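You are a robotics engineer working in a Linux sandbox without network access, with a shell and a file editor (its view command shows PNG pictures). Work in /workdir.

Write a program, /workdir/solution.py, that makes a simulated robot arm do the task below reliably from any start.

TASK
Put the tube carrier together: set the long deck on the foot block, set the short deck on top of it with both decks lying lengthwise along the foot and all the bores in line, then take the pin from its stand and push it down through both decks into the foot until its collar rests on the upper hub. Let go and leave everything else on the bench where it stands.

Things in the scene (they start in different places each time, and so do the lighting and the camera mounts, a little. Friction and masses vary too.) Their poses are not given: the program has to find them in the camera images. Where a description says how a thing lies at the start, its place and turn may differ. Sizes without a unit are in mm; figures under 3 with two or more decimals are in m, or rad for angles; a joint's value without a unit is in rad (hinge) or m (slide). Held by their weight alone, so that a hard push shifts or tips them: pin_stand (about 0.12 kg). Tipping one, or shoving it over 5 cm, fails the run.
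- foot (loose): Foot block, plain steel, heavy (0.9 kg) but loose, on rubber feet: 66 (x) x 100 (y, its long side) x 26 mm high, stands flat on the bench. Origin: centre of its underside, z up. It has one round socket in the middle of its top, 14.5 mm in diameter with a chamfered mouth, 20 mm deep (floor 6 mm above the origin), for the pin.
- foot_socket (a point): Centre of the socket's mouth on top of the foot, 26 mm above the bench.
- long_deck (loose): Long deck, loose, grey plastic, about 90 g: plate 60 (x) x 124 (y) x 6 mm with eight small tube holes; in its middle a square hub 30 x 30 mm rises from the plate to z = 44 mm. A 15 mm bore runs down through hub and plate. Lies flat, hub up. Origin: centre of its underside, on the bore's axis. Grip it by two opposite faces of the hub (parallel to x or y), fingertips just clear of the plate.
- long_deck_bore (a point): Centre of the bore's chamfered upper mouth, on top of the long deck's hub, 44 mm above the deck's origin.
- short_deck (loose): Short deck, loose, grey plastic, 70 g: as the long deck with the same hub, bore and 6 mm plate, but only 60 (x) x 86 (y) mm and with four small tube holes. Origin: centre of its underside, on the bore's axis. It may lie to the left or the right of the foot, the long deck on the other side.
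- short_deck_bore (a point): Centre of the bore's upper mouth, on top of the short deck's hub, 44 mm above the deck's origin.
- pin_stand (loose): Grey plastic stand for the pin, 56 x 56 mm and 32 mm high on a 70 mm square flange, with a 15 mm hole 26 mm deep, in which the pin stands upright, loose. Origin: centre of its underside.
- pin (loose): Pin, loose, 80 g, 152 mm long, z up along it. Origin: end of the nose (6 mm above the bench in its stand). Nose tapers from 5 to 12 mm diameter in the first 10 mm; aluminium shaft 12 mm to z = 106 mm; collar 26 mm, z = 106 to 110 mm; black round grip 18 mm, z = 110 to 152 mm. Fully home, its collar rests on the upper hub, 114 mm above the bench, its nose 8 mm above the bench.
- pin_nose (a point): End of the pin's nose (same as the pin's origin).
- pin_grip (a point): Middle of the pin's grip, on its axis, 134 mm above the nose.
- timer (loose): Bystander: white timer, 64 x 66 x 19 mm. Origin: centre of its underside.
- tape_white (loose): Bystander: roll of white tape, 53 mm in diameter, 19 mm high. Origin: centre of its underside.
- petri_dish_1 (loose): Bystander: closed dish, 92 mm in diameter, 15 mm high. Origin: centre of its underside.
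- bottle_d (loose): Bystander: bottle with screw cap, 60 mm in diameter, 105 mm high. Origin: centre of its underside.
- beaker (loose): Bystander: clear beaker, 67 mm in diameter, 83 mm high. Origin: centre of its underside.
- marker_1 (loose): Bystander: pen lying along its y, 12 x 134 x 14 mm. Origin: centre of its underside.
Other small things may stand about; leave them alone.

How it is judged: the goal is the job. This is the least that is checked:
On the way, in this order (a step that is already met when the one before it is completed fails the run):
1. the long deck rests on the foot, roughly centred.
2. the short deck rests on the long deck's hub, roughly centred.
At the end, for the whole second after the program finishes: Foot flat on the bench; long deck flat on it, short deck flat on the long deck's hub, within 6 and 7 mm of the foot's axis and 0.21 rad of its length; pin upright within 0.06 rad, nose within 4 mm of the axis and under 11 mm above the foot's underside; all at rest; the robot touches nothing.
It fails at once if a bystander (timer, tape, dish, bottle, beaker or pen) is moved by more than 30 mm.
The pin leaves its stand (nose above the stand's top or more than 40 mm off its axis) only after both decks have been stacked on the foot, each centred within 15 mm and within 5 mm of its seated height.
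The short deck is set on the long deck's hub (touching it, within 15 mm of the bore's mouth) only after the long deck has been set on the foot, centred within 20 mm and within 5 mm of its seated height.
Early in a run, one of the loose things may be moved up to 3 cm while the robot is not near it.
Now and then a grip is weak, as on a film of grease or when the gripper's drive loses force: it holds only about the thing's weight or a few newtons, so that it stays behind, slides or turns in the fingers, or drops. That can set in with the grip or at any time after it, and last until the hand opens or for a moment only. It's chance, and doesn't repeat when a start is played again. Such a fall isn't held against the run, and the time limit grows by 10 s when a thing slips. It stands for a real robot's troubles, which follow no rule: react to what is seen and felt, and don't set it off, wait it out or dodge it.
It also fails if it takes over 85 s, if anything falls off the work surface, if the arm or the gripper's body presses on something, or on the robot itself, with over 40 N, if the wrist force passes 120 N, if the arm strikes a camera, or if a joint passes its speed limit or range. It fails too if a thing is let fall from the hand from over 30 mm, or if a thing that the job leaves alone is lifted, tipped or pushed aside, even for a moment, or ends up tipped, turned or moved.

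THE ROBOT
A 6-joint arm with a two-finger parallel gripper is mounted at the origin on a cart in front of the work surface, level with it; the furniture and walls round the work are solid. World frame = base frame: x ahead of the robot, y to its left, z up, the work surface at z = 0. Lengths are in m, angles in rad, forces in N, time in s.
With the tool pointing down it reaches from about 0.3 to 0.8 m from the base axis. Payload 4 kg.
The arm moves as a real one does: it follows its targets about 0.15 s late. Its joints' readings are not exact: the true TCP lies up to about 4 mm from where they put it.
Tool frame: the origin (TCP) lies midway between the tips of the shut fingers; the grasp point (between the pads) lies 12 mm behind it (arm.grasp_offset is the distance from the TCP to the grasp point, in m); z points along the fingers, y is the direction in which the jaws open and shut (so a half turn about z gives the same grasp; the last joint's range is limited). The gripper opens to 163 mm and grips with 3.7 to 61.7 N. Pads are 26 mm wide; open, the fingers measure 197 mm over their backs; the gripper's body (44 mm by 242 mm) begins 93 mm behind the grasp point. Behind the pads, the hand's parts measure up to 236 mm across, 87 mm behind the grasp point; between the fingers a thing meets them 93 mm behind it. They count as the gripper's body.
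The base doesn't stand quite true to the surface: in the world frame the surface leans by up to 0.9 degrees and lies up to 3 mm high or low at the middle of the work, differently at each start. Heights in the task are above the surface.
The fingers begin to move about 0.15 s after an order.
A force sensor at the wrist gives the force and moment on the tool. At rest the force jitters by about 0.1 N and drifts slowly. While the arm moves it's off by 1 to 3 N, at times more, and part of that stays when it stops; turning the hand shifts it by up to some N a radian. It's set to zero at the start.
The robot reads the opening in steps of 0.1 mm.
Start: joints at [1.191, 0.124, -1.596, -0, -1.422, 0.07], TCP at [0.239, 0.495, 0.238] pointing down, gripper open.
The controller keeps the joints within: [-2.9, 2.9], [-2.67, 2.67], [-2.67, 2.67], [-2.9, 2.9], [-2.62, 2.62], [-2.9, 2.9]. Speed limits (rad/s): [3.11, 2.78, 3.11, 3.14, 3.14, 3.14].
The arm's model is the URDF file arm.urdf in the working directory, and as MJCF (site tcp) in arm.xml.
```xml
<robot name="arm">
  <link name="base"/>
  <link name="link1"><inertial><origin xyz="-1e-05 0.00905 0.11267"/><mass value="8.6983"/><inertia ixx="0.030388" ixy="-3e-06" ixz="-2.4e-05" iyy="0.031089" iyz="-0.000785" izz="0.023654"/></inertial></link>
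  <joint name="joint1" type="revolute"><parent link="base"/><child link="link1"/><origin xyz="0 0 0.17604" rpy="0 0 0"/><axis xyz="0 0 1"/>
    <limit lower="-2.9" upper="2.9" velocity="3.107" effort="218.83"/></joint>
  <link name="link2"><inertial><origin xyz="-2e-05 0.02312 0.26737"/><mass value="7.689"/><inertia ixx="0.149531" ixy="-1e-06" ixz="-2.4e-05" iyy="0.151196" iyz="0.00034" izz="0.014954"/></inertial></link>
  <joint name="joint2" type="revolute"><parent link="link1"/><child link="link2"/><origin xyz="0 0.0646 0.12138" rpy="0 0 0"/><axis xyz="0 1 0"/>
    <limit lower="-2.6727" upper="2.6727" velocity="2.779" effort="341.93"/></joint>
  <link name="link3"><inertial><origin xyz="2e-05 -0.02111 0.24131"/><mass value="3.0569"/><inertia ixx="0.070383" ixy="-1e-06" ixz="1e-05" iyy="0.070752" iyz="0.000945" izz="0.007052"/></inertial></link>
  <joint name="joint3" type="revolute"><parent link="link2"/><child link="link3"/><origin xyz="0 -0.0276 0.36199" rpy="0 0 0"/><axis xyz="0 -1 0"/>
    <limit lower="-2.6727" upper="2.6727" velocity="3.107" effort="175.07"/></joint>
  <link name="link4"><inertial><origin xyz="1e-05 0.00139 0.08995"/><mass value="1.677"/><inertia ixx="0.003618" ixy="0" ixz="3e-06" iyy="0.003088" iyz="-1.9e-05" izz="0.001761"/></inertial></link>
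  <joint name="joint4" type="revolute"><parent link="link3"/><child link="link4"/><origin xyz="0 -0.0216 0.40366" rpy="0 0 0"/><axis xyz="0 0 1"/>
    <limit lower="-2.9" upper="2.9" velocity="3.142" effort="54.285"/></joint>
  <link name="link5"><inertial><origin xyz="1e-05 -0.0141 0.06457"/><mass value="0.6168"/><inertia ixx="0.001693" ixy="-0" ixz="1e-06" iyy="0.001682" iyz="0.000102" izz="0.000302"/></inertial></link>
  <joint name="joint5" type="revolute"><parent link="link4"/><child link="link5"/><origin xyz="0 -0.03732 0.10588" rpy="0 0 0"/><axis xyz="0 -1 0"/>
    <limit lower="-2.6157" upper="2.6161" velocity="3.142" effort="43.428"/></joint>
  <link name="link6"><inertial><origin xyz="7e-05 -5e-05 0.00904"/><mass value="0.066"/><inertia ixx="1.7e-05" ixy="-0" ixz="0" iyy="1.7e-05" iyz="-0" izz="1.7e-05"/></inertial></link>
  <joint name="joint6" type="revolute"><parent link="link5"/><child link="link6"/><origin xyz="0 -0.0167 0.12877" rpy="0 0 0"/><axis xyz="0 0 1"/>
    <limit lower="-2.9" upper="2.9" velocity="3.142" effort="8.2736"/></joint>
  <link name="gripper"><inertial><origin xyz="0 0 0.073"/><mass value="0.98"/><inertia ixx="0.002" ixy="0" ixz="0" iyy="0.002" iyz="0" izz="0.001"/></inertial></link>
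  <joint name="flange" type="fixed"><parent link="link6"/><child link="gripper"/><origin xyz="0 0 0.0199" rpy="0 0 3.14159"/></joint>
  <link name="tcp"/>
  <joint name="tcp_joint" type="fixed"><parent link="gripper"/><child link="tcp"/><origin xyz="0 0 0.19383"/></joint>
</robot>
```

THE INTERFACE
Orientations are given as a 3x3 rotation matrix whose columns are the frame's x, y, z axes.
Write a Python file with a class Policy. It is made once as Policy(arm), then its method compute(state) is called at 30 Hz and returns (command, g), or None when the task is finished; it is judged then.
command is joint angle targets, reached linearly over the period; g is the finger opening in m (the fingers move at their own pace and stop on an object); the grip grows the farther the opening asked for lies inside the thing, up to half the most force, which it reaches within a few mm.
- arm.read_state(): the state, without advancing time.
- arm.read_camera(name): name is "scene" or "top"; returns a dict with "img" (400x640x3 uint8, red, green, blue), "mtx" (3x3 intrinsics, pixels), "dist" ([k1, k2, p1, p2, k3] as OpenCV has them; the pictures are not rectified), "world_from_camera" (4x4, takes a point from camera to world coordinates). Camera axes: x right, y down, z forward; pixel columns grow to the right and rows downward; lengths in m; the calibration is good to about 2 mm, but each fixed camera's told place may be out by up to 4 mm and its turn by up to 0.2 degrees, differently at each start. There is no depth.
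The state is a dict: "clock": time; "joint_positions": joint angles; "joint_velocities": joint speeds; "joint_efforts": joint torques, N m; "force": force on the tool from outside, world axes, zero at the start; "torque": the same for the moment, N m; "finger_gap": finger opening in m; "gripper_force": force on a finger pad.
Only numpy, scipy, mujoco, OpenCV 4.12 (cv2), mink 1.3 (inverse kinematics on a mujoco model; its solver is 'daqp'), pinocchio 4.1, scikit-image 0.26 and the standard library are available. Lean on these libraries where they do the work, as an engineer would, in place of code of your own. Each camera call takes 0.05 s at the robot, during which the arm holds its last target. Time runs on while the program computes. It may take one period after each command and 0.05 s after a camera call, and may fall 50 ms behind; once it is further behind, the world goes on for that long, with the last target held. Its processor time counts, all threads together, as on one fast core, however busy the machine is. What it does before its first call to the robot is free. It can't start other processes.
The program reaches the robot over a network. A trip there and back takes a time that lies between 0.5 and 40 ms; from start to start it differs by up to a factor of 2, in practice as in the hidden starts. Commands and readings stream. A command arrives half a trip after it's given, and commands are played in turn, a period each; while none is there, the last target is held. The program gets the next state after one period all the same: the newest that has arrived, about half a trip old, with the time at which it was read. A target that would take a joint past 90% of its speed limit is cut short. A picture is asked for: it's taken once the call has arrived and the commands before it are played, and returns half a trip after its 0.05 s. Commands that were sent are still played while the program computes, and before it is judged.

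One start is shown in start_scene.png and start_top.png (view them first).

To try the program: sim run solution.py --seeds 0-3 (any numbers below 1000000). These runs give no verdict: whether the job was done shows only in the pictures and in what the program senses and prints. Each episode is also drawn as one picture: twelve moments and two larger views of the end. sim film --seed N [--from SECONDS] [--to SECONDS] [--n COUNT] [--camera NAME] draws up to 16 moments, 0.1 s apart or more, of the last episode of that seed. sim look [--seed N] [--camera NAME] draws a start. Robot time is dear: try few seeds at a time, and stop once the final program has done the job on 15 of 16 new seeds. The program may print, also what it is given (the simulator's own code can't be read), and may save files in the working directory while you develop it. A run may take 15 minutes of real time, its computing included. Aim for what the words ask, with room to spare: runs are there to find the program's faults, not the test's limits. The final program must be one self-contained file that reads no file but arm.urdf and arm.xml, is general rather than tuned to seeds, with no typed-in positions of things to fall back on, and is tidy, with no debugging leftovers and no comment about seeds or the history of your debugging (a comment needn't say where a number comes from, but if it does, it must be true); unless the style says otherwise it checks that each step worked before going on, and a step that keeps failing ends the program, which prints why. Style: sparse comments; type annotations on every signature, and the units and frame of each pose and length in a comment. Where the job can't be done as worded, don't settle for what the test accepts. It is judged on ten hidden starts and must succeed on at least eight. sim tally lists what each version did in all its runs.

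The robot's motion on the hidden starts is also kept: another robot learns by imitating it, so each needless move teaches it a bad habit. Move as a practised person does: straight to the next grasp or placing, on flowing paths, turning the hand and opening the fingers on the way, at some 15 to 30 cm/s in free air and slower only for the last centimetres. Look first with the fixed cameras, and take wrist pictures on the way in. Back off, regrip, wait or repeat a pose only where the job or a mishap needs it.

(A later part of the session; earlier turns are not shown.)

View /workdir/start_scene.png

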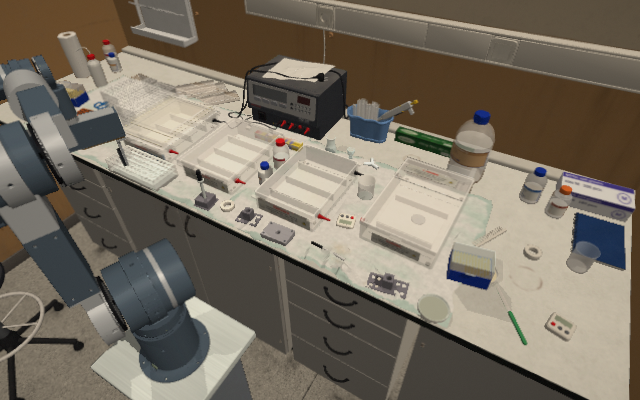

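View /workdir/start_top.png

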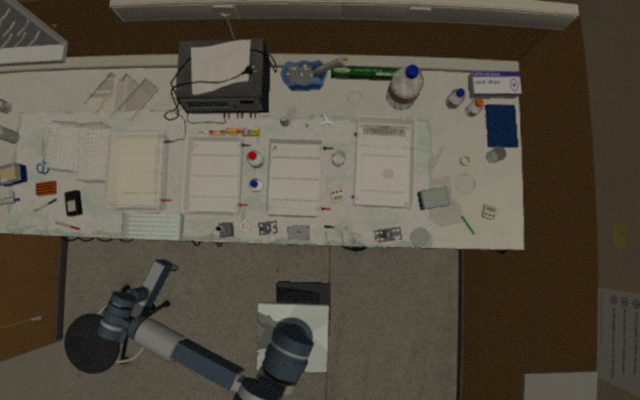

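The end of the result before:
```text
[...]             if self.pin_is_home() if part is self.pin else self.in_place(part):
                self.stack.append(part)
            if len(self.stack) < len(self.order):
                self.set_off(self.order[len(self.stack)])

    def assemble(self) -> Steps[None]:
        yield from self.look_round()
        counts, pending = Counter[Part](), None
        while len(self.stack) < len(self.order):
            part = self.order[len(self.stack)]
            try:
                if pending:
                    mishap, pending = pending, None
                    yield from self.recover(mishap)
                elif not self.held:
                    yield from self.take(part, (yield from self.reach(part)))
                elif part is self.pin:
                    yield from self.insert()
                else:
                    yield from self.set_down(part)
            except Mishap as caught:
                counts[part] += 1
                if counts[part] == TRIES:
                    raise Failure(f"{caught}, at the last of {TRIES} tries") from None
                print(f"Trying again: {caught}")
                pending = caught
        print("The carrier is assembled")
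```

```bash
cd /workdir && wc -l solution.py && sed -n 1,560p solution.py
```

```bash
cd /workdir && sed -n 560,1200p solution.py
```

View /workdir/start_scene.png

View /workdir/start_top.png

```text
1157 solution.py
"""Stacks the two decks of the tube carrier on the foot and pins them.

Lengths are in m, angles in rad and forces in N unless noted. Poses are 4x4 matrices in the base frame as the
joint readings give it. The hand's frame is the tool frame turned over: origin at the TCP, z up, jaws along y.
"""
from __future__ import annotations

import copy
import time
from collections import Counter, deque
from collections.abc import Callable, Generator, Sequence
from dataclasses import dataclass
from typing import Any

import cv2
import mink
import mujoco
import numpy as np

cv2.setNumThreads(1)

Array = np.ndarray
type Steps[T] = Generator[None, None, T]
type Scene = list[tuple[Shape, Array]]  # shapes with their poses, lowest first
type Build = Callable[[Array], Scene]  # a scene as a function of the values being fitted
type Leg = tuple[Array, float]  # hand pose and the speed towards it (m/s)

PERIOD = 1 / 30  # s
THINK_TIME = 0.018  # s of picture work per period
TRAVEL, LIFT, NEAR, AIM, TOUCH = 0.28, 0.19, 0.14, 0.035, 0.008  # m/s
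TURN_RATE = 1.0  # rad/s
FOOT_HEIGHT, DECK_HEIGHT, PIN_LENGTH = 0.026, 0.044, 0.152
STACK_HEIGHT = FOOT_HEIGHT + 2 * DECK_HEIGHT  # above the bench
PIN_IN_STAND, PIN_HOME = 0.006, 0.008  # nose above the bench
BENCH_SPAN = (-0.6, 0.6)  # y within which the arm can work on the bench
YAWS = np.arange(-5, 5) * np.pi / 10  # tried when searching for the foot or a deck
CLEARANCE = 0.125  # above the bench, to pass over the tallest bystander
HOVER = 0.04  # clearance at which a move turns into its aimed descent
PICTURE_AGE = 0.05  # s by which a picture is older than the state read after it
FIRM = 15.0  # N on a pad, below which a grip counts as weak
LYING_LEAN = 1.5  # of a fallen pin, which rests on its collar and the end of its shaft
TRIES = 6


class Mishap(Exception):
    """A step went wrong and may be tried again."""


class WeakGrip(Mishap):
    """The grip gave way while the part was still over the place where it was taken."""

    def __init__(self, reason: str, grasp: Array) -> None:
        super().__init__(reason)
        self.grasp = grasp


class Failure(Exception):
    """The job can't go on."""


def pose(xyz: Sequence[float] = (0, 0, 0), yaw: float = 0.0, lean: Sequence[float] = (0, 0)) -> Array:
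    """Pose at xyz (m), turned by yaw about z, then leaned about its own x and y (rad)."""
    result = np.eye(4)
    result[:3, :3] = cv2.Rodrigues(np.array([0, 0, yaw], float))[0] @ cv2.Rodrigues(np.array([*lean, 0], float))[0]
    result[:3, 3] = xyz
    return result


def coordinates(at: Array) -> Array:
    """The inverse of pose: x, y, z (m), yaw and the two leans (rad)."""
    up = at[2, :3]
    lean = np.array([up[1], -up[0]]) / np.sinc(np.arccos(np.clip(up[2], -1, 1)) / np.pi)
    level = at @ pose(lean=-lean)
    return np.r_[at[:3, 3], np.arctan2(level[1, 0], level[0, 0]), lean]


def shifted(at: Array, x: float = 0.0, y: float = 0.0, z: float = 0.0) -> Array:
    """The pose moved along the base axes (m)."""
    result = at.copy()
    result[:3, 3] += x, y, z
    return result


def half_turn(angle: float) -> float:
    """The angle (rad) nearest zero that differs from this one by half turns."""
    return (angle + np.pi / 2) % np.pi - np.pi / 2


class Shape:
    """Convex painted patches, listed bottom to top. Given in mm, kept in m, in the part's own frame."""

    TRIM = 1.6  # mm by which drawing widens a box

    def __init__(self, centre: float = 0.0) -> None:
        self.centre = np.array([0, 0, centre / 1000, 1])  # the point that a picture fixes best
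        self.points = np.zeros((0, 3))
        self.normals = np.zeros((0, 3))
        self.patches: list[tuple[int, int, int]] = []
        self.paints: list[tuple[str, float]] = []  # name and rough grey, the bench being 1

    def patch(self, points: Sequence, normal: Sequence[float], name: str, grey: float) -> None:
        if (name, grey) not in self.paints:
            self.paints.append((name, grey))
        self.patches.append((len(self.points), len(self.points) + len(points), self.paints.index((name, grey))))
        self.points = np.vstack([self.points, np.array(points) / 1000])
        self.normals = np.vstack([self.normals, normal])

    def box(self, size: tuple[float, float], low: float, high: float, name: str, side: float, top: float) -> Shape:
        corners = np.array([(1, -1), (1, 1), (-1, 1), (-1, -1)]) * np.subtract(size, self.TRIM) / 2
        for i, normal in enumerate([(1, 0, 0), (0, 1, 0), (-1, 0, 0), (0, -1, 0)]):
            a, b = corners[i], corners[(i + 1) % 4]
            self.patch([(*a, low), (*b, low), (*b, high), (*a, high)], normal, f"{name} side {i % 2}", side)
        self.patch([(*corner, high) for corner in corners], (0, 0, 1), f"{name} top", top)
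        return self

    def round(self, rings: Sequence[tuple[float, float]], name: str, grey: float,
              at: tuple[float, float] = (0, 0)) -> Shape:
        """A disc, cylinder or cone through rings of (diameter, height), repeated at (+-x, +-y)."""
        turn = np.linspace(0, 2 * np.pi, 12, endpoint=False)
        for x, y in sorted({(sx * at[0], sy * at[1]) for sx in (1, -1) for sy in (1, -1)}):
            points = [(x + d / 2 * np.cos(a), y + d / 2 * np.sin(a), z) for d, z in rings for a in turn]
            self.patch(points, (0, 0, len(rings) == 1), name, grey)
        return self


def deck_shape(length: float, hole_rows: Sequence[float], covered: float) -> Shape:
    """A deck with tube holes this far from its middle, less its lowest, covered part (all in mm)."""
    shape = Shape(10).box((60, length), covered, 6, "deck", 0.27, 0.5)
    for row in hole_rows:
        shape.round([(10.5, (covered + 6) / 2)], "hole", 0.9, (15, row))
    return shape.box((30, 30), 6, 44, "deck", 0.27, 0.5).round([(15.5, 44)], "bore", 0.3)


def pin_shape(centre: float, shaft: Sequence[tuple[float, float]], grey: float = 0.55) -> Shape:
    """The pin, with as much of its shaft as the rings (diameter, height in mm) describe."""
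    shape = Shape(centre).round([*shaft, (12, 106)], "shaft", grey)
    return shape.round([(26, 106), (26, 110)], "collar", 0.65).round([(18, 110), (18, 152)], "grip", 0.1)


# The bench's wrinkled cover hides the lowest millimetres of whatever lies on it.
FOOT = (Shape(26).box((66, 100), 4, 10, "base", 0.7, 0.7).box((66, 100), 10, 26, "block", 0.35, 0.75)
        .round([(6, 26)], "screw", 0.35, (25, 42)).round([(16.5, 26)], "socket", 0.35))
STAND = Shape().box((70, 70), 0, 4, "flange", 0.9, 0.8).box((56, 56), 4, 32, "block", 0.27, 0.5)
LONG_LYING, LONG_RAISED = deck_shape(124, (30, 48), 4.5), deck_shape(124, (30, 48), 0)
SHORT_LYING, SHORT_RAISED = deck_shape(86, (30,), 4.5), deck_shape(86, (30,), 0)
PIN, FALLEN_PIN = pin_shape(45, [(5, 0), (12, 10)]), pin_shape(125, [(5, 0), (12, 10)], 0.8)
STANDING_PIN, PIN_HEAD = pin_shape(125, [(12, 26)]), pin_shape(125, [])
SHAFT = Shape().round([(12, 20), (12, 90)], "shaft", 0.8)
FINGER = Shape().box((24, 15), 3, 110, "finger", 0, 0)
HAND_BODY = Shape().box((44, 242), 104, 195, "body", 0, 0)


class View:
    """One picture with its told calibration."""

    FINE = 5  # subpixels per pixel
    BLUR = {"scene": 0.65, "top": 0.8}  # pixels

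    def __init__(self, name: str, shot: dict[str, Array]) -> None:
        self.name, self.image = name, shot["img"]
        self.matrix, self.distortion = shot["mtx"], shot["dist"]
        self.rotation, self.place = shot["world_from_camera"][:3, :3], shot["world_from_camera"][:3, 3]
        self.hidden: Scene = []  # what covers part of the picture

    def darkened_since(self, earlier: View) -> View:
        """The same view with only that left in it which has come since and is darker than what it covers."""
        ratio = (self.image + np.float32(15)) / (earlier.image + np.float32(15))
        view = copy.copy(self)
        view.image = 200 * np.minimum(ratio / np.median(ratio[::8, ::8]), 1)
        return view

    def project(self, points: Array) -> Array:
        """Points (m, base frame) to pixels."""
        local = (points - self.place) @ self.rotation
        flat = local[..., :2] / local[..., 2:]
        k1, k2, _, _, k3 = self.distortion
        r2 = (flat ** 2).sum(-1, keepdims=True)
        return flat * (1 + r2 * (k1 + r2 * (k2 + r2 * k3))) * np.diag(self.matrix)[:2] + self.matrix[:2, 2]

    def lift(self, pixel: Array, z: float) -> Array:
        """The point (m, base frame) at height z that is seen at this pixel."""
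        flat = cv2.undistortPoints(np.array([[pixel]], float), self.matrix, self.distortion).ravel()
        ray = self.rotation @ (*flat, 1.0)
        return self.place + ray * (z - self.place[2]) / ray[2]

    def window(self, scene: Scene, margin: int) -> Array:
        """Pixel box (left, top, width, height) round the scene."""
        pixels = np.vstack([self.project(shape.points @ at[:3, :3].T + at[:3, 3]) for shape, at in scene])
        size = np.array(self.image.shape[1::-1])
        low = np.clip(np.floor(pixels.min(0)) - margin, 0, size - 8)
        high = np.clip(np.ceil(pixels.max(0)) + margin + 1, low + 8, size)
        return np.r_[low, high - low].astype(int)

    def crop(self, box: Array) -> Array:
        return self.image[box[1]:box[1] + box[3], box[0]:box[0] + box[2]].astype(np.float32)

    def draw(self, scene: Scene, box: Array, fine: int = 1) -> Array:
        """Paint numbers on a subpixel grid; 0 is the background."""
        canvas = np.zeros((box[3] * fine, box[2] * fine), np.uint8)
        first = 1
        for shape, at in scene:
            points = shape.points @ at[:3, :3].T + at[:3, 3]
            grid = np.rint(((self.project(points) - box[:2] + 0.5) * fine - 0.5) * 16).astype(np.int32)
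            facing = shape.normals @ at[:3, :3].T @ (self.place - points[0]) >= 0
            for (start, end, paint), shown in zip(shape.patches, facing):
                if shown:
                    cv2.fillConvexPoly(canvas, cv2.convexHull(grid[start:end]), first + paint, cv2.LINE_8, 4)
            first += len(shape.paints)
        return canvas

    def region(self, scene: Scene, box: Array, margin: int) -> Array:
        """Pixels within the margin of the scene's outline, or inside it."""
        return cv2.dilate(self.draw(scene, box), np.ones((2 * margin + 1,) * 2)) > 0

    def brightness(self, scene: Scene) -> float:
        """Mean pixel value on and next to the scene."""
        box = self.window(scene, 2)
        return float(self.crop(box)[self.region(scene, box, 1)].mean())

    def shares(self, scene: Scene, box: Array) -> Array:
        """How much of each pixel each paint covers: height x width x paints."""
        count = 1 + sum(len(shape.paints) for shape, _ in scene)
        rows, columns = np.arange(box[3] * self.FINE) // self.FINE, np.arange(box[2] * self.FINE) // self.FINE
        cells = (rows * box[2] * count)[:, None] + columns * count + self.draw(scene, box, self.FINE)
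        hits = np.bincount(cells.ravel(), minlength=box[2] * box[3] * count).astype(np.float32)
        return cv2.GaussianBlur(hits.reshape(box[3], box[2], count) / self.FINE ** 2, (5, 5), self.BLUR[self.name])

    def match(self, scene: Scene, reach: int, behind: Scene) -> tuple[float, Array]:
        """Best correlation of the scene's sketch within reach (pixels), and the level shift (m) that gives it."""
        box, area = self.window(scene, 3), self.window(scene, 3 + reach)
        greys = np.array([1.0] + [grey for shape, _ in behind + scene for _, grey in shape.paints], np.float32)
        paints = self.draw(behind + scene, box, 2)
        sketch = cv2.GaussianBlur(cv2.resize(greys[paints], box[2:], interpolation=cv2.INTER_AREA), (3, 3), 0.6) - 0.6
        own = (paints[::2, ::2] > sum(len(shape.paints) for shape, _ in behind)).astype(np.float32)
        mask = cv2.dilate(own, np.ones((5, 5)))
        clear = (~self.region(self.hidden, area, 1)).astype(np.float32)
        picture = (cv2.cvtColor(self.crop(area), cv2.COLOR_RGB2GRAY) / 128 - 1) * clear
        count, s, ss, p, pp, sp = (cv2.matchTemplate(a, b * mask, cv2.TM_CCORR) for a, b in (
            (clear, 1), (clear, sketch), (clear, sketch ** 2), (picture, 1), (picture ** 2, 1), (picture, sketch)))
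        scores = (count * sp - s * p) / np.sqrt(np.abs((count * ss - s * s) * (count * pp - p * p)) + 1)
        _, best, _, at = cv2.minMaxLoc(scores * (count > 0.3 * mask.sum()))
        centre = centre_of(scene)
        return best, self.lift(self.project(centre) + at + area[:2] - box[:2], centre[2]) - centre

    def compare(self, build: Build, values: Array, steps: Array,
                behind: Scene) -> Steps[tuple[Array, Array, float]]:
        """Normal equations for the values (in steps) that best explain the picture, and the share explained.

        The paints' colours are solved for, the background is carried in from outside the outline, and pixels
        that disagree are discounted.
        """
        scene = build(values)
        box = self.window(scene, 5)
        seen = cv2.GaussianBlur(self.crop(box), (5, 5), 0.6)
        clear = ~self.region(self.hidden, box, 1)
        free = (clear & ~self.region(behind + scene, box, 1)).astype(np.float32)
        known = np.dstack([seen * free[..., None], free])
        spread = cv2.GaussianBlur(known, (0, 0), 1.2) + 0.01 * cv2.blur(known, (15, 15))
        used = clear & self.region(scene, box, 2)
        if used.sum() < 30:
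            return np.zeros((len(steps),) * 2), np.zeros(len(steps)), 0.0
        ground = ((spread[..., :3] + 1e-6 * np.median(seen)) / (spread[..., 3:] + 1e-6))[used]
        shares = self.shares(behind + scene, box)[used].astype(float)
        cover, target = shares[:, 1:], seen[used] - shares[:, :1] * ground
        weight = np.ones(len(target))
        for _ in range(3):
            solver = np.linalg.solve((cover.T * weight) @ cover + 1e-3 * np.eye(cover.shape[1]), cover.T * weight)
            colours = solver @ target
            error = target - cover @ colours
            size = np.linalg.norm(error, axis=1)
            weight = 1 / (1 + (size / (3 * np.median(size) + 6)) ** 2)
        slopes = []
        for change in np.diag(steps):
            yield
            ahead, back = (self.shares(behind + build(values + sign * change), box)[used] for sign in (1, -1))
            slope = (ahead - back)[:, :1] / 2 * ground + (ahead - back)[:, 1:] / 2 @ colours
            slopes.append(slope - cover @ (solver @ slope))
        return (np.einsum("anc,n,bnc->ab", slopes, weight, slopes), np.einsum("anc,n,nc->a", slopes, weight, error),
                1 - size.mean() / np.linalg.norm(seen[used] - ground, axis=1).mean())


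def centre_of(scene: Scene) -> Array:
    """The centre (m) of the scene's last shape."""
    shape, at = scene[-1]
    return (at @ shape.centre)[:3]


@dataclass
class Sighting:
    values: Array  # level shift (m) along x and y, then the angles (rad) that were fitted
    pixel: Array  # where the shape's centre is seen
    likeness: float
    explained: float

    @property
    def rating(self) -> float:
        return self.likeness + self.explained

    def sure(self, likeness: float = 0.4, explained: float = 0.55) -> bool:
        return self.likeness > likeness and self.explained > explained


def refine(looks: Sequence[tuple[View, Build, Scene]], values: Array, steps: Array,
           rounds: int = 8) -> Steps[tuple[Array, float]]:
    """The values that fit all the (view, build, behind) best, and the least share explained."""
    for _ in range(rounds):
        terms = []
        for view, build, behind in looks:
            terms.append((yield from view.compare(build, values, steps, behind)))
        matrices, vectors, explained = zip(*terms)
        move = np.linalg.solve(sum(matrices) + 100 * np.eye(len(steps)), sum(vectors))
        values = values + np.clip(1.3 * move, -3, 3) * steps
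        if np.abs(move).max() < 0.12:
            break
    return values, min(explained)


def sight(view: View, build: Build, starts: Sequence[Sequence[float]], angle_steps: Sequence[float], reach: int,
          behind: Scene) -> Steps[Sighting]:
    """Find a shape within reach (pixels) of where build draws it, trying each of the starting angles (rad)."""
    found = []
    for angles in starts:
        likeness, shift = view.match(build(np.r_[0, 0, angles]), reach, behind)
        found.append((likeness, np.r_[shift[:2], angles]))
        yield
    start = max(found, key=lambda item: item[0])[1]
    values, explained = yield from refine([(view, build, behind)], start, np.r_[0.001, 0.001, angle_steps])
    scene = build(values)
    return Sighting(values, view.project(centre_of(scene)), view.match(scene[-1:], 0, behind + scene[:-1])[0], explained)


def search(view: View, build: Build, yaws: Array, span: Sequence[float] = BENCH_SPAN) -> Steps[list[Array]]:
    """The (x, y, yaw) of the best few separate matches within the arm's reach and this span of y (m), best first."""
    found = []
    for y in np.arange(span[0] + 0.1, span[1] + 0.05, 0.2):
        for yaw in yaws:
            likeness, shift = view.match(build(np.array([0.5, y, yaw])), 32, [])
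            found.append((likeness, np.array([0.5 + shift[0], y + shift[1], yaw])))
            yield
    best: list[Array] = []
    for _, place in sorted(found, key=lambda item: -item[0]):
        if all(np.linalg.norm(place[:2] - other[:2]) > 0.05 for other in best):
            best.append(place)
    return best[:4]


class Survey:
    """Kalman estimate of the cameras' and the arm's errors, the bench's plane and the parts' places (m, rad)."""

    def __init__(self) -> None:
        self.slots: dict[str, slice] = {}
        self.mean, self.covariance = np.zeros(0), np.zeros((0, 0))
        for camera in ("scene", "top"):
            self.assume(camera, np.zeros(6), [0.0022] * 3 + [0.0017] * 3)  # shift and turn
        self.assume("arm", np.zeros(6), [0.0017] * 3 + [0.0025] * 3)  # shift, and its change per m along y
        self.assume("bench", np.zeros(3), [0.0025, 0.007, 0.007])  # height and slopes

    def __getitem__(self, name: str) -> Array:
        return self.mean[self.slots[name]]

    def assume(self, name: str, mean: Sequence[float], spread: Sequence[float]) -> None:
        """Start this quantity afresh."""
        if name not in self.slots:
            self.slots[name] = slice(len(self.mean), len(self.mean) + len(mean))
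            self.mean, self.covariance = np.pad(self.mean, (0, len(mean))), np.pad(self.covariance, (0, len(mean)))
        slot = self.slots[name]
        self.mean[slot] = mean
        self.covariance[slot] = self.covariance[:, slot] = 0
        self.covariance[slot, slot] = np.diag(np.square(spread))

    def loosen(self, name: str, spread: Sequence[float]) -> None:
        """Allow for this quantity's having changed."""
        self.covariance[self.slots[name], self.slots[name]] += np.diag(np.square(spread))

    def observe(self, error: Callable[[], Array], noise: float, gate: float = np.inf) -> bool:
        """Take in that error() is zero, unless it's more than gate standard deviations from it."""
        value, slopes = np.atleast_1d(error()), []
        for i in range(len(self.mean)):
            self.mean[i] += 1e-5
            slopes.append((error() - value) / 1e-5)
            self.mean[i] -= 1e-5
        slope = np.array(slopes).T
        inverse = np.linalg.inv(slope @ self.covariance @ slope.T + noise ** 2 * np.eye(len(value)))
        if value @ inverse @ value > gate ** 2:
            return False
        gain = self.covariance @ slope.T @ inverse
        self.mean -= gain @ value
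        self.covariance -= gain @ slope @ self.covariance
        return True

    def bench(self, xy: Array) -> float:
        """The bench's z (m) at this place."""
        return self["bench"] @ (1, xy[0] - 0.5, xy[1])

    def as_seen(self, view: View, at: Array) -> Array:
        """The pose at which the view's told calibration shows a thing that is at this pose."""
        camera, arm, (x, y, z) = self[view.name], self["arm"], at[:3, 3] - view.place
        turn = np.array([[0, z, -y], [-z, 0, x], [y, -x, 0]]) @ camera[3:]
        return shifted(at, *(camera[:3] + turn + arm[:3] + arm[3:] * at[1, 3]))


class Path:
    """Straight legs at set speeds, smoothed over time so that corners, starts and stops flow."""

    WEIGHTS = np.hanning(15)[1:-1] / np.hanning(15).sum()

    def __init__(self, start: Array) -> None:
        self.legs: deque[tuple[Array, float]] = deque()
        self.halt(start)

    def halt(self, at: Array) -> None:
        self.legs.clear()
        self.lead = coordinates(at)
        self.trail = deque([self.lead] * len(self.WEIGHTS), len(self.WEIGHTS))

    def follow(self, *legs: Leg) -> None:
        self.legs = deque((coordinates(goal), speed) for goal, speed in legs)

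    def head(self) -> Array:
        """The pose that the unsmoothed path has reached."""
        return pose(self.lead[:3], self.lead[3], self.lead[4:])

    def advance(self) -> Array:
        left = PERIOD
        while self.legs and left > 0:
            goal, speed = self.legs[0]
            way = goal - self.lead
            needed = max(np.linalg.norm(way[:3]) / speed, np.linalg.norm(way[3:]) / TURN_RATE)
            self.lead = self.legs.popleft()[0] if needed <= left else self.lead + way * left / needed
            left -= needed
        self.trail.append(self.lead)
        smooth = self.WEIGHTS @ self.trail
        return pose(smooth[:3], smooth[3], smooth[4:])


class Kinematics:
    TURN_OVER = np.diag([1.0, -1.0, -1.0, 1.0])

    def __init__(self) -> None:
        model = mujoco.MjModel.from_xml_path("arm.xml")
        self.measured, self.commanded = mink.Configuration(model), mink.Configuration(model)
        self.task = mink.FrameTask("tcp", "site", position_cost=1.0, orientation_cost=0.5)
        self.limits = [mink.ConfigurationLimit(model)]

    def hand(self, joints: Array) -> Array:
        self.measured.update(joints)
        return self.measured.get_transform_frame_to_world("tcp", "site").as_matrix() @ self.TURN_OVER

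    def joints(self, hand: Array) -> Array:
        self.task.set_target(mink.SE3.from_matrix(hand @ self.TURN_OVER))
        for _ in range(2):
            velocity = mink.solve_ik(self.commanded, [self.task], PERIOD, "daqp", 1e-6, limits=self.limits)
            self.commanded.integrate_inplace(velocity, PERIOD)
        if np.linalg.norm(self.task.compute_error(self.commanded)) > 0.003:
            raise Failure("the way leads out of the arm's reach")
        return self.commanded.q


@dataclass(eq=False)
class Part:
    name: str
    shapes: tuple[Shape, Shape]  # on the bench or in the stand, and anywhere higher
    top: float  # above its origin
    width: float = 0.0  # between the jaws
    grip: float = 0.0  # TCP above its origin
    seat: float = 0.0  # origin above the bench when assembled
    height: float = 0.0  # origin above the bench now
    yaw: float = 0.0
    lean: Sequence[float] = (0.0, 0.0)
    turn: float = 0.0  # of the hand about the part's axis; at 0 the jaws close along a deck's length

    @property
    def raised(self) -> bool:
        return self.height > PIN_IN_STAND

    @property
    def fallen(self) -> bool:
        return np.linalg.norm(self.lean) > 0.6

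    @property
    def shape(self) -> Shape:
        return self.shapes[self.raised]


class Policy:
    def __init__(self, arm: Any) -> None:
        self.arm = arm
        self.kinematics, self.survey = Kinematics(), Survey()
        self.foot = Part("foot", (FOOT, FOOT), FOOT_HEIGHT)
        self.long = Part("long deck", (LONG_LYING, LONG_RAISED), DECK_HEIGHT, 0.030, 0.015, FOOT_HEIGHT)
        self.short = Part("short deck", (SHORT_LYING, SHORT_RAISED), DECK_HEIGHT, 0.030, 0.015,
                          FOOT_HEIGHT + DECK_HEIGHT)
        self.pin = Part("pin", (STANDING_PIN, PIN_HEAD), PIN_LENGTH, 0.018, 0.119, PIN_HOME, PIN_IN_STAND)
        self.order = [self.foot, self.long, self.short, self.pin]
        self.stack = [self.foot]
        self.earlier: dict[str, View] = {}  # by camera, from while the pin was in its stand
        self.held: Part | None = None
        self.tilt = 0.0  # of the held part about the hand's y
        self.lifted_from: Array | None = None  # hand pose of the grasp, while the part can still be put back
        self.path: Path | None = None
        self.opening = 0.0  # asked of the fingers
        self.state: dict[str, Any] = {}
        self.hand = pose()  # as measured
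        self.began = 0.0  # processor time (s) at the start of this period
        self.script = self.assemble()

    def compute(self, state: dict[str, Any]) -> tuple[Array, float] | None:
        self.began = time.process_time()
        self.state, self.hand = state, self.kinematics.hand(state["joint_positions"])
        if self.path is None:
            self.path, self.opening = Path(self.hand), state["finger_gap"]
            self.kinematics.commanded.update(state["joint_positions"])
        try:
            if mishap := self.watch_grip():
                self.script.throw(mishap)
            else:
                next(self.script)
            return self.kinematics.joints(self.path.advance()), self.opening
        except StopIteration:
            return None
        except Failure as failure:
            print(f"Stopped: {failure}")
            return None

    def watch_grip(self) -> Mishap | None:
        part, grasp = self.held, self.lifted_from
        if not part:
            return None
        if self.state["finger_gap"] < part.width - 0.004:
            self.held = None
            return Mishap(f"the {part.name} slipped out of the hand")
        if grasp is not None and self.distance(grasp) > 0.02:
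            self.lifted_from = None
        elif grasp is not None and self.state["gripper_force"] < FIRM:
            self.lifted_from = None
            return WeakGrip(f"the grip on the {part.name} is weak", grasp)
        return None

    # Waiting

    def until(self, done: Callable[[], bool], limit: float = 10.0) -> Steps[bool]:
        """Wait for at most limit (s); tells whether it happened."""
        end = self.state["clock"] + limit
        while not done():
            if self.state["clock"] > end:
                return False
            yield
        return True

    def pause(self, seconds: float) -> Steps[None]:
        for _ in range(round(seconds / PERIOD)):
            yield

    def think[T](self, work: Steps[T]) -> Steps[T]:
        """Spread the work over periods while the arm keeps moving."""
        try:
            while True:
                next(work)
                if time.process_time() - self.began > THINK_TIME:
                    yield
```

```text
                    yield
        except StopIteration as end:
            return end.value

    # Where things are

    def distance(self, goal: Array) -> float:
        return float(np.linalg.norm((self.hand - goal)[:3, 3]))

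    def resting(self, part: Part) -> Array:
        """Pose of a part that isn't held."""
        xy = self.survey[part.name]
        return pose((*xy, self.survey.bench(xy) + part.height), part.yaw, part.lean)

    def in_hand(self) -> Array:
        """Pose of the held part in the hand's frame."""
        return pose(self.survey["grip"], -self.held.turn, (0, self.tilt))

    def seated(self, part: Part) -> Array:
        """Hand pose that puts the held part in its place on the foot."""
        turn = -np.sign(self.tilt) * np.pi / 2 if part.fallen else 0.0  # a hand on its side comes from the left
        return self.resting(self.foot) @ pose((0, 0, part.seat), turn) @ np.linalg.inv(self.in_hand())

    def entry(self, part: Part) -> Array:
        """Hand pose at which the held part's origin comes level with the top of the stack."""
        return shifted(self.seated(part), z=STACK_HEIGHT - PIN_HOME if part is self.pin else 0.0)

    def grasp_pose(self, part: Part) -> Array:
        """The hand's pose round a resting part; on the standing pin the jaws close along the foot's length."""
        at = self.resting(part)
        if part.fallen:
            across = pose((at @ (0, 0, 0.133, 1))[:3], part.yaw, (0, 0.15 * np.sign(part.lean[1])))
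            return across @ pose((0, 0, -0.006))
        return at @ pose((0, 0, part.grip), half_turn(self.foot.yaw - part.yaw) if part is self.pin else part.turn)

    def make_room(self, part: Part, margin: float) -> bool:
        """Turn the grasp by a quarter if the hand's body would come this near the pin; tells whether it did."""
        x, y = (np.linalg.inv(self.resting(part)) @ self.resting(self.pin) @ (0, 0, self.pin.grip, 1))[:2]
        if part is self.pin or part.turn or abs(x) > 0.031 + margin or abs(y) > 0.130 + margin:
            return False
        part.turn = np.pi / 2 if part.yaw < 0.6 else -np.pi / 2
        return True

    def in_place(self, deck: Part) -> bool:
        return (np.linalg.norm(self.survey[deck.name] - self.survey[self.foot.name]) < 0.004
                and abs(half_turn(deck.yaw - self.foot.yaw)) < 0.12 and deck.height == deck.seat and not any(deck.lean))

    def suppose(self, part: Part, xy: Array, height: float, yaw: float, lean: Sequence[float] = (0, 0)) -> None:
        """Forget where the part was and start from this guess."""
        self.survey.assume(part.name, xy, (0.05, 0.05))
        part.height, part.yaw = height, half_turn(yaw)
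        part.lean = np.multiply(lean, np.cos(part.yaw - yaw))

    # Looking

    def picture(self, camera: str = "scene") -> tuple[View, Array]:
        """A view with the hand masked out, and the hand's pose when it was taken."""
        view = View(camera, self.arm.read_camera(camera))
        after = self.arm.read_state()
        hand = self.kinematics.hand(after["joint_positions"] - PICTURE_AGE * after["joint_velocities"])
        seen = self.survey.as_seen(view, hand)
        side = after["finger_gap"] / 2 + 0.007
        view.hidden = [(FINGER, seen @ pose((0, y, 0))) for y in (side, -side)] + [(HAND_BODY, seen)]
        self.began = time.process_time()
        return view, hand

    def drawn(self, view: View, parts: Sequence[Part]) -> Scene:
        return [(part.shape, self.survey.as_seen(view, self.resting(part))) for part in parts]

    def sketch(self, part: Part, at: Array) -> Build:
        """The part near this level pose, by shift along x and y, turn and, for the pin in its stand, two leans."""
        def build(values: Array) -> Scene:
            there = shifted(at, *values[:2]) @ pose(yaw=values[2])
            if part.shape is not STANDING_PIN:
                return [(part.shape, there)]
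            return [(STAND, shifted(there, z=-PIN_IN_STAND)), (part.shape, there @ pose(lean=np.r_[values, 0, 0][3:5]))]
        return build

    def measure(self, view: View, pixel: Array, shape: Shape, where: Callable[[], Array], gate: float = np.inf,
                axes: Array = np.eye(2)) -> bool:
        """Take in that the shape, whose pose where() estimates, has its centre at this pixel along these axes."""
        def error() -> Array:
            return axes @ (view.project(centre_of([(shape, self.survey.as_seen(view, where()))])) - pixel)
        return self.survey.observe(error, 0.15 if view.name == "scene" else 0.25, gate)

    def spot(self, view: View, part: Part, reach: int, turns: Sequence[float] = (0,)) -> Steps[Sighting]:
        """Sight a resting part within reach (pixels) of where it's thought to be."""
        at = self.survey.as_seen(view, pose(self.resting(part)[:3, 3], part.yaw))
        below = self.drawn(view, self.stack[:self.order.index(part)]) if part.raised else []
        lean = list(part.lean) if part.shape is STANDING_PIN else []
        starts, steps = [(turn, *lean) for turn in turns], [0.025] + [0.008] * len(lean)
        return (yield from self.think(sight(view, self.sketch(part, at), starts, steps, reach, below)))

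    def place(self, view: View, part: Part, sighting: Sighting) -> None:
        """Take the part's place from this sighting alone."""
        values = np.r_[sighting.values, 0, 0]
        self.suppose(part, self.survey[part.name] + values[:2], part.height, part.yaw + values[2], values[3:5])
        self.measure(view, sighting.pixel, part.shape, lambda: self.resting(part))

    def locate(self, view: View, part: Part, likeness: float = 0.45) -> Steps[bool]:
        """Find a resting part again, allowing for its having been moved by some centimetres."""
        sighting = yield from self.spot(view, part, 14)
        if found := sighting.sure(likeness, 0.4):
            self.place(view, part, sighting)
        return found

    def confirm(self, view: View, deck: Part) -> Steps[bool]:
        """Measure a deck whose place is already known to a few millimetres, and see that it isn't crosswise."""
        sighting = yield from self.spot(view, deck, 2)
        crosswise = yield from self.spot(view, deck, 2, [np.pi / 2])
        if crosswise.rating > sighting.rating + 0.05:
            sighting = crosswise
        if found := sighting.sure(0.3):
            self.place(view, deck, sighting)
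        return found

    def candidates(self, view: View, part: Part, span: Sequence[float] = BENCH_SPAN) -> Steps[list[Array]]:
        """Likely (x, y, yaw) of a part on the bench, best first."""
        yaws = np.arange(3) * np.pi / 6 if part is self.pin else YAWS
        at = pose((0, 0, PIN_IN_STAND if part is self.pin else 0.0))
        return (yield from self.think(search(view, self.sketch(part, at), yaws, span)))

    def rate(self, view: View, part: Part, place: Array) -> Steps[tuple[float, Array]]:
        """How well the part fits, at any turn, near this place, and its (x, y, yaw) there."""
        self.suppose(part, place[:2], 0.0, 0.0)
        sighting = yield from self.spot(view, part, 3, YAWS)
        return sighting.rating, sighting.values + (*place[:2], 0)

    def look_round(self) -> Steps[None]:
        """Find all the parts, setting off for the long deck as soon as it is known."""
        (scene, _), (top, _) = self.picture(), self.picture("top")
        self.earlier.update(scene=scene, top=top)
        stand = (yield from self.candidates(scene, self.pin))[0]
        self.suppose(self.pin, stand[:2], PIN_IN_STAND, stand[2])

        # The short deck's sketch finds both decks; the long one is where the long sketch gains most on it.
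        places = [place for place in (yield from self.candidates(scene, self.short))
                  if np.linalg.norm(place[:2] - stand[:2]) > 0.07][:2]
        fits, ratings = [], {}
        for place in places:
            fits.append(((yield from self.rate(scene, self.long, place)),
                         (yield from self.rate(scene, self.short, place))))
        fits.sort(key=lambda fit: fit[1][0] - fit[0][0])
        for deck, (rating, place) in ((self.long, fits[0][0]), (self.short, fits[1][1])):
            self.suppose(deck, place[:2], 0.0, place[2])
            ratings[deck] = rating
        self.set_off(self.long)

        low, high = sorted(place[1] for place in places)
        rated = []
        for place in (yield from self.candidates(scene, self.foot, (low, high))):
            if low + 0.07 < place[1] < high - 0.07:
                rated.append((yield from self.rate(scene, self.foot, place)))
        if not rated:
            raise Failure("there's no foot between the decks")
        place = max(rated, key=lambda item: item[0])[1]
        self.suppose(self.foot, place[:2], 0.0, place[2])

        for deck, rating in ratings.items():  # a deck's turn may show better from above
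            sighting = yield from self.spot(top, deck, 4, YAWS)
            if sighting.rating > rating:
                deck.yaw = half_turn(deck.yaw + sighting.values[2])
        for part in (self.long, self.short, self.pin, self.foot):
            if not (yield from self.locate(scene, part)):
                raise Failure(f"the {part.name} can't be found")
            if part is not self.foot:  # bare steel hardly stands out from above
                sighting = yield from self.spot(top, part, 4)
                if sighting.sure():
                    self.measure(top, sighting.pixel, part.shape, lambda: self.resting(part), 4)
        self.make_room(self.long, 0.02)
        self.opening = self.spread(self.long)
        self.steer(self.approach(self.long))

    def check_deck_grip(self, view: View, hand: Array, raised: bool) -> Steps[bool]:
        """Measure how the deck lies in the hand; once raised, it may have slid down the fingers."""
        shape, at = self.held.shapes[raised], self.survey.as_seen(view, hand @ self.in_hand())
        behind = self.drawn(view, self.stack) if raised else []
        slide = max(np.arange(0, 0.03, 0.005) if raised else [0.0],
                    key=lambda drop: view.match([(shape, shifted(at, z=-drop))], 0, behind)[0] - 2 * drop)
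        sighting = yield from self.think(sight(view, lambda values: [(shape, shifted(at, *values[:2], -slide))],
                                               [()], [], 0 if raised else 3, behind))
        if not sighting.sure():
            return False
        if self.measure(view, sighting.pixel, shape, lambda: hand @ self.in_hand(), 3.5):
            return True
        if not slide:
            return False
        print(f"The {self.held.name} has slid down in the hand")
        self.survey.loosen("grip", (0.001, 0, 0.02))
        return self.measure(view, sighting.pixel, shape, lambda: hand @ self.in_hand(), 4)

    def check_pin_grip(self, view: View, hand: Array) -> Steps[bool]:
        """Measure the line of the pin's shaft; how far along it the pin hangs hardly shows."""
        at, grip = self.survey.as_seen(view, hand @ self.in_hand()), self.pin.grip

        def build(values: Array) -> Scene:
            return [(PIN, at @ pose((values[0], 0, grip), lean=(0, values[2])) @ pose((0, 0, -grip)))]

        starts = [(tilt,) for tilt in np.linspace(-0.24, 0.24, 13)]
        sighting = yield from self.think(sight(view, build, starts, [0.012], 0, self.drawn(view, self.stack)))
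        if not sighting.sure():
            return False
        tilt = sighting.values[2]
        self.survey["grip"][:] = (self.in_hand() @ pose((0, 0, grip), lean=(0, tilt)) @ pose((0, 0, -grip)))[:3, 3]
        self.tilt += tilt
        self.survey.loosen("grip", (0.002, 0, 0))
        nose, end = view.project(np.array([at[:3, 3], at[:3, 3] + PIN_LENGTH * at[:3, 2]]))
        across = (end - nose)[::-1] * (1, -1) / np.linalg.norm(end - nose)
        return self.measure(view, sighting.pixel, PIN, lambda: hand @ self.in_hand(), axes=across[None])

    def pin_in_stack(self, view: View) -> Steps[bool]:
        """Look for the pin's head on the stack's axis and note how high it stands."""
        home = self.survey.as_seen(view, shifted(self.resting(self.foot), z=PIN_HOME))
        behind, found = self.drawn(view, self.order[:3]), []
        for rise in np.arange(0, 0.1, 0.015):
            likeness, shift = view.match([(PIN_HEAD, shifted(home, z=rise))], 3, behind)
            found.append((likeness, shifted(home, *shift[:2], rise)))
            yield
        at = max(found, key=lambda item: item[0])[1]
        sighting = yield from sight(view, lambda values: [(PIN_HEAD, shifted(at, *values[:2]))], [()], [], 1, behind)
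        low, high = (view.project(centre_of([(PIN_HEAD, shifted(home, z=rise))])) for rise in (0, 0.05))
        rise = 0.05 * (sighting.pixel - low) @ (high - low) / ((high - low) @ (high - low))
        aside = np.linalg.norm(low + (high - low) * rise / 0.05 - sighting.pixel)  # pixels
        if not sighting.sure(0.62) or rise < -0.006 or aside > 1.5 + 30 * rise:
            return False
        self.suppose(self.pin, self.survey[self.foot.name], PIN_HOME + max(rise, 0.0), self.foot.yaw)
        return True

    def best_height(self, views: Sequence[View], shape: Shape, pixel: Array, turned: Array,
                heights: Array, behind: Sequence[Part]) -> Steps[tuple[float, Array]]:
        """Likeness and pose of the shape, so turned, at the height on the first view's ray that suits all views."""
        found = []
        for height in heights:
            centre = (turned @ shape.centre)[:3]
            at = shifted(turned, *(views[0].lift(pixel, self.survey["bench"][0] + height + centre[2]) - centre))
            at = 2 * at - self.survey.as_seen(views[0], at)
            found.append((np.mean([view.match([(shape, self.survey.as_seen(view, at))], 1,
                                              self.drawn(view, behind))[0] for view in views]), at))
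            yield
        return max(found, key=lambda item: item[0])

    def fit_loose(self, views: Sequence[View], shape: Shape, at: Array,
                  behind: Sequence[Part]) -> Steps[tuple[Array, float]]:
        """The full pose of a dropped part, from all views together, and the share explained."""
        pivot, start = pose(shape.centre[:3]), coordinates(at)

        def moved(values: Array) -> Array:
            centre = (at @ shape.centre)[:3] + values[:3]
            return pose(centre, start[3] + values[3], start[4:] + values[4:]) @ np.linalg.inv(pivot)

        looks = [(view, lambda values, view=view: [(shape, self.survey.as_seen(view, moved(values)))],
                  self.drawn(view, behind)) for view in views]
        values, explained = yield from refine(looks, np.zeros(6), np.array([0.001] * 3 + [0.03] * 3), 16)
        return moved(values), explained

    def find_deck(self, views: Sequence[View], deck: Part) -> Steps[bool]:
        """Search for a dropped deck, which may lie on the stack or lean on something."""
        scene, shape = views[0], deck.shapes[1]
< truncated lines 259-326 >
...er)[:2, 3] / 2) + CLEARANCE + hang

    def steer(self, last: Sequence[Leg]) -> None:
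        """Bring the path's last two legs up to date, and move those before them along, unless it's too late."""
        legs = self.path.legs
        if len(legs) > 1:
            change = coordinates(last[0][0]) - legs[-2][0]
            legs[-2], legs[-1] = ((coordinates(goal), speed) for goal, speed in last)
            for index in range(max(0, len(legs) - 4), len(legs) - 2):
                legs[index] = legs[index][0] + change, legs[index][1]

    def approach(self, part: Part) -> list[Leg]:
        """The last two legs towards a part, ending just above it."""
        brink = self.grasp_pose(part) @ pose((0, 0, 0.025 if part.fallen else part.top - part.grip + 0.006))
        return [(brink @ pose((0, 0, HOVER)), NEAR), (brink, 1.5 * AIM)]

    def descent(self, part: Part) -> list[Leg]:
        """The last two legs of a carry, ending just above the stack."""
        return [(shifted(self.entry(part), z=HOVER), NEAR), (shifted(self.entry(part), z=0.007), AIM)]

    def spread(self, part: Part) -> float:
        """Finger opening to go round a part: widest for the first grasp, least when the jaws close across the bench."""
        return part.width + (0.017 if part.turn else 0.022 if "grip" in self.survey.slots else 0.034)

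    def set_off(self, part: Part, clear: float = 0.0) -> None:
        """Head for the part with the fingers ready, passing no lower than z = clear."""
        self.make_room(part, 0.02)
        start, last = self.path.head(), self.approach(part)
        pin = self.resting(self.pin)
        if part is self.long and np.linalg.norm((pin - last[0][0])[:2, 3]) < 0.2:  # the way in leads past the pin
            clear = max(clear, pin[2, 3] + PIN_LENGTH + 0.02)
        self.path.follow(*self.arc(start, last[0][0], max(clear, self.clear_height(start, last[0][0], 0.0))), *last)
        self.opening = self.spread(part)

    def carry(self, part: Part) -> None:
        """Lift the held part and head for the stack."""
        start, last = self.path.head(), self.descent(part)
        hover, first = last[0][0], []
        away = (start - hover)[:2, 3]
        span = np.linalg.norm(away)
        if part.fallen:  # there's only room to turn it upright high up and near the stack
            back = -np.clip(away[0], 0.0, 0.04)  # out from under whatever overhangs the back of the work
            first = [(shifted(start, z=0.025), NEAR), (shifted(start, back, z=0.04), NEAR),
                     (shifted(start, back, z=0.16), NEAR)]
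            start = shifted(start, *(away * (min(1.0, 0.12 / span) - 1)), hover[2, 3] - start[2, 3])
        elif part is self.short and not part.raised and span < 0.115:  # it lies under the long deck's end
            start = shifted(start, *(away / span * (0.125 - span)), 0.004)
            first = [(start, AIM)]
        self.path.follow(*first, *self.arc(start, hover, self.clear_height(start, hover, part.grip)), *last)

    def move(self, *legs: Leg) -> Steps[None]:
        self.path.follow(*legs)
        yield from self.until(lambda: not self.path.legs)
        yield from self.pause(0.5)

    def on_last_leg(self) -> Steps[None]:
        """Wait until the hand has slowed down for the last leg."""
        yield from self.until(lambda: len(self.path.legs) <= 1)
        yield from self.pause(0.43)

    def feel(self, threshold: float, arrived: Callable[[], bool] = lambda: False) -> Steps[Array | None]:
        """Follow the path until the force changes by threshold (N), then stop; gives that change, if any."""
        recent = deque([self.state["force"]], 30)
        idle = 0
        while idle < 15 and not arrived():
            yield
            recent.append(self.state["force"])
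            push = recent[-1] - np.median(recent, axis=0)
            if push[2] > threshold or np.linalg.norm(push[:2]) > 2 * threshold:
                self.path.halt(shifted(self.hand, z=0.0002))
                return push
            idle = 0 if self.path.legs else idle + 1
        return None

    # The steps of the job

    def reach(self, part: Part) -> Steps[Array]:
        """Bring the fingers round the part that the hand is heading for; gives the hand's pose there."""
        yield from self.on_last_leg()
        upright = not part.raised and not part.fallen and (part is self.pin or not any(part.lean))
        if upright:  # otherwise it has just been found after a fall
            view = self.earlier["scene"] = self.picture()[0]
            if not (yield from self.locate(view, part)):
                raise Mishap(f"the {part.name} isn't where it was")
            if self.make_room(part, 0.006):
                self.opening = self.spread(part)
                yield from self.move((shifted(self.path.head(), z=HOVER), NEAR), *self.approach(part))
        grasp, brink = self.grasp_pose(part), self.approach(part)[1][0]
        self.path.follow((brink, 0.08), (grasp @ pose((0, 0, 0.008)), 0.08), (grasp, 0.05))
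        below = self.stack[-1]
        if upright and below is not self.foot:
            if not ((yield from self.confirm(view, below)) and self.in_place(below)):
                self.stack.pop()
                raise Mishap(f"the {below.name} isn't in its place")
        if (yield from self.feel(6, lambda: self.distance(grasp) < 0.003)) is not None:
            raise Mishap(f"the fingers met something on the way to the {part.name}")
        return grasp

    def take(self, part: Part, grasp: Array) -> Steps[None]:
        """Close on the part and start carrying it."""
        self.opening = part.width - 0.012
        yield from self.until(lambda: self.state["gripper_force"] > FIRM, 0.8)
        if abs(self.state["finger_gap"] - part.width) > 0.003:
            raise Mishap(f"the fingers missed the {part.name}")
        flat = part is not self.pin and not part.height
        view, hand = self.picture() if flat else (None, self.hand)

        # Closing centres the part between the jaws and leaves its other two coordinates as they were.
        inverse = np.linalg.inv(hand)
        x, _, z = (inverse @ self.resting(part))[:3, 2]
        self.held, self.lifted_from, self.tilt = part, grasp, np.arctan2(x, z) if part.fallen else 0.0
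        self.survey.assume("grip", (inverse @ self.resting(part))[:3, 3] * (1, 0, 1), (0.02, 0.0003, 0.02))
        self.survey.observe(lambda: ((inverse @ self.resting(part))[:3, 3] - self.survey["grip"])[::2],
                            0.0006 if flat else 0.0015)
        self.carry(part)
        if flat:
            yield from self.check_deck_grip(view, hand, False)
            if part is self.long:
                yield from self.locate(view, self.foot)
            self.steer(self.descent(part))

    def last_look(self, part: Part) -> Steps[View]:
        """Check the held part, and the foot while it's bare, on the way down to the stack."""
        yield from self.on_last_leg()
        view, hand = self.picture()
        if part is self.long:
            view.hidden.append((part.shapes[1], self.survey.as_seen(view, hand @ self.in_hand())))
            sighting = yield from self.spot(view, self.foot, 12)
            view.hidden.pop()
            if not sighting.sure() or np.linalg.norm(sighting.values[:2]) > 0.011:  # too hidden for a finer check
                raise Mishap("the foot isn't where it was")
        check = self.check_pin_grip(view, hand) if part is self.pin else self.check_deck_grip(view, hand, True)
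        if not (yield from check):
            print(f"The {part.name} can't be made out in the hand; going by feel")
        return view

    def release(self, part: Part) -> Steps[None]:
        self.held, self.opening = None, self.spread(part)
        if not (yield from self.until(lambda: self.state["finger_gap"] > part.width + 0.008, 2)):
            raise Failure("the fingers don't open")

    def set_down(self, deck: Part) -> Steps[None]:
        """Set the deck on the stack and leave for the next part, from where the deck is in clear view."""
        view = yield from self.last_look(deck)
        seat = self.seated(deck)
        self.path.follow((shifted(seat, z=0.003), AIM), (shifted(seat, z=-0.004), TOUCH), (shifted(seat, z=-0.025), 2 * TOUCH))
        if (yield from self.feel(2.5)) is None:
            raise Mishap(f"the {deck.name} met nothing to rest on")
        hand = self.hand
        self.survey.observe(lambda: self.seated(deck)[2, 3] - hand[2, 3], 0.0007, 2.5)
        self.suppose(deck, (hand @ self.in_hand())[:2, 3], deck.seat, self.foot.yaw)
        yield from self.release(deck)
        self.stack.append(deck)
        following = self.order[len(self.stack)]
        self.set_off(following, hand[2, 3] + deck.top - deck.grip + 0.05)
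        if (yield from self.locate(view, self.pin, 0.7)):  # by now it has settled against its hole's rim
            self.make_room(following, 0.02)
            self.opening = self.spread(following)
            self.steer(self.approach(following))

    def push_home(self) -> Steps[None]:
        """Push the pin down until its collar lands, feeling for the next hole wherever its nose is stopped."""
        home, offset, probes = self.seated(self.pin), np.zeros(2), 0
        depth = STACK_HEIGHT - PIN_HOME
        course = [(depth + 0.004, AIM), (depth - 0.008, AIM), (0.028, 0.06)]
        for _ in range(12):
            course += [(0.003, AIM), (-0.014, TOUCH)]
            self.path.follow(*((shifted(home, *offset, z), speed) for z, speed in course))
            push = yield from self.feel(4)
            left = self.hand[2, 3] - home[2, 3]
            if push is None or left < 0.004:
                return
            guided = np.linalg.norm(push[:2]) > 0.5 * push[2]  # the taper or a chamfer shows the way
            at_socket = abs(left - (FOOT_HEIGHT - PIN_HOME)) < 0.004
            if left < 0.035 and not guided and not (at_socket and probes < 6):
                return  # it may have slid down the fingers and be home already
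            print(f"The pin is stopped {left * 1000:.0f} mm short")
            if guided:
                offset = offset + 0.0015 * push[:2] / np.linalg.norm(push[:2])
            else:
                offset = 0.0065 * np.array([np.cos(probes * np.pi / 3), np.sin(probes * np.pi / 3)])
                probes += 1
            yield from self.move((shifted(self.hand, z=0.005), AIM), (shifted(home, *offset, left + 0.005), AIM))
            course = [(left - 0.003, 2 * TOUCH)]
        raise Mishap("the pin doesn't go in")

    def insert(self) -> Steps[None]:
        yield from self.last_look(self.pin)
        yield from self.push_home()
        yield from self.release(self.pin)
        yield from self.move((shifted(self.hand, z=self.pin.top - self.pin.grip + 0.035), NEAR))
        if not ((yield from self.think(self.pin_in_stack(self.picture()[0]))) and self.pin_is_home()):
            raise Mishap("the pin isn't home")
        self.stack.append(self.pin)

    def pin_is_home(self) -> bool:
        return self.pin.raised and not self.pin.fallen and self.pin.height < PIN_HOME + 0.005

    # After a mishap

    def regrip(self, part: Part, grasp: Array) -> Steps[None]:
        self.path.halt(self.hand)
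        self.path.follow((grasp, AIM))
        yield from self.feel(6, lambda: self.distance(grasp) < 0.001)
        yield from self.release(part)
        self.path.follow((grasp, AIM))
        yield from self.feel(6, lambda: self.distance(grasp) < 0.003)
        yield from self.take(part, grasp)

    def find_nearby(self, view: View, part: Part) -> Steps[bool]:
        """Look for the part where it was taken, and for the pin also in the stack."""
        if part is self.pin and (yield from self.think(self.pin_in_stack(view))):
            return True
        return not part.raised and not part.fallen and (yield from self.locate(view, part, 0.65))

    def find_again(self, part: Part) -> Steps[bool]:
        """Look from where the hand is, and failing that step aside and search with both cameras."""
        if (yield from self.find_nearby(self.picture()[0], part)):
            return True
        _, y, z = self.hand[:3, 3]
        aside = pose((0.34, min(y + 0.15, 0.55), max(z, 0.22)))
        yield from self.move((shifted(self.path.head(), z=aside[2, 3] - z), TRAVEL), (aside, TRAVEL))
        views = self.picture()[0], self.picture("top")[0]
        if part is not self.pin:
            return (yield from self.think(self.find_deck(views, part)))
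        return (yield from self.find_nearby(views[0], part)) or (yield from self.think(self.find_fallen_pin(views)))

    def recover(self, mishap: Mishap) -> Steps[None]:
        """Get back to carrying the part that is next, or to heading for it."""
        part = self.order[len(self.stack)]
        if isinstance(mishap, WeakGrip):
            yield from self.regrip(part, mishap.grasp)
        elif self.held:
            high = shifted(self.entry(part), z=0.12 if part is self.long else HOVER + 0.01)
            yield from self.move((shifted(self.hand, z=0.01), AIM), (high, NEAR))
            if part is self.long and not (yield from self.locate(self.picture()[0], self.foot)):
                raise Failure("the foot can't be found")
            self.path.follow(*self.descent(part))
        else:
            if self.path.lead[2] < self.hand[2, 3] - 0.005:  # going down
                self.path.halt(self.hand)
            self.opening, start = self.spread(part), self.path.head()
            clear = max(0.02, self.approach(part)[0][0][2, 3] - start[2, 3])
            yield from self.move((shifted(start, z=clear), NEAR))
            if not (yield from self.find_again(part)):
                raise Failure(f"{mishap}, and the {part.name} can't be found lying so that it can be gripped")
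            if self.pin_is_home() if part is self.pin else self.in_place(part):
                self.stack.append(part)
            if len(self.stack) < len(self.order):
                self.set_off(self.order[len(self.stack)])

    def assemble(self) -> Steps[None]:
        yield from self.look_round()
        counts, pending = Counter[Part](), None
        while len(self.stack) < len(self.order):
            part = self.order[len(self.stack)]
            try:
                if pending:
                    mishap, pending = pending, None
                    yield from self.recover(mishap)
                elif not self.held:
                    yield from self.take(part, (yield from self.reach(part)))
                elif part is self.pin:
                    yield from self.insert()
                else:
                    yield from self.set_down(part)
            except Mishap as caught:
                counts[part] += 1
                if counts[part] == TRIES:
                    raise Failure(f"{caught}, at the last of {TRIES} tries") from None
                print(f"Trying again: {caught}")
                pending = caught
        print("The carrier is assembled")
```

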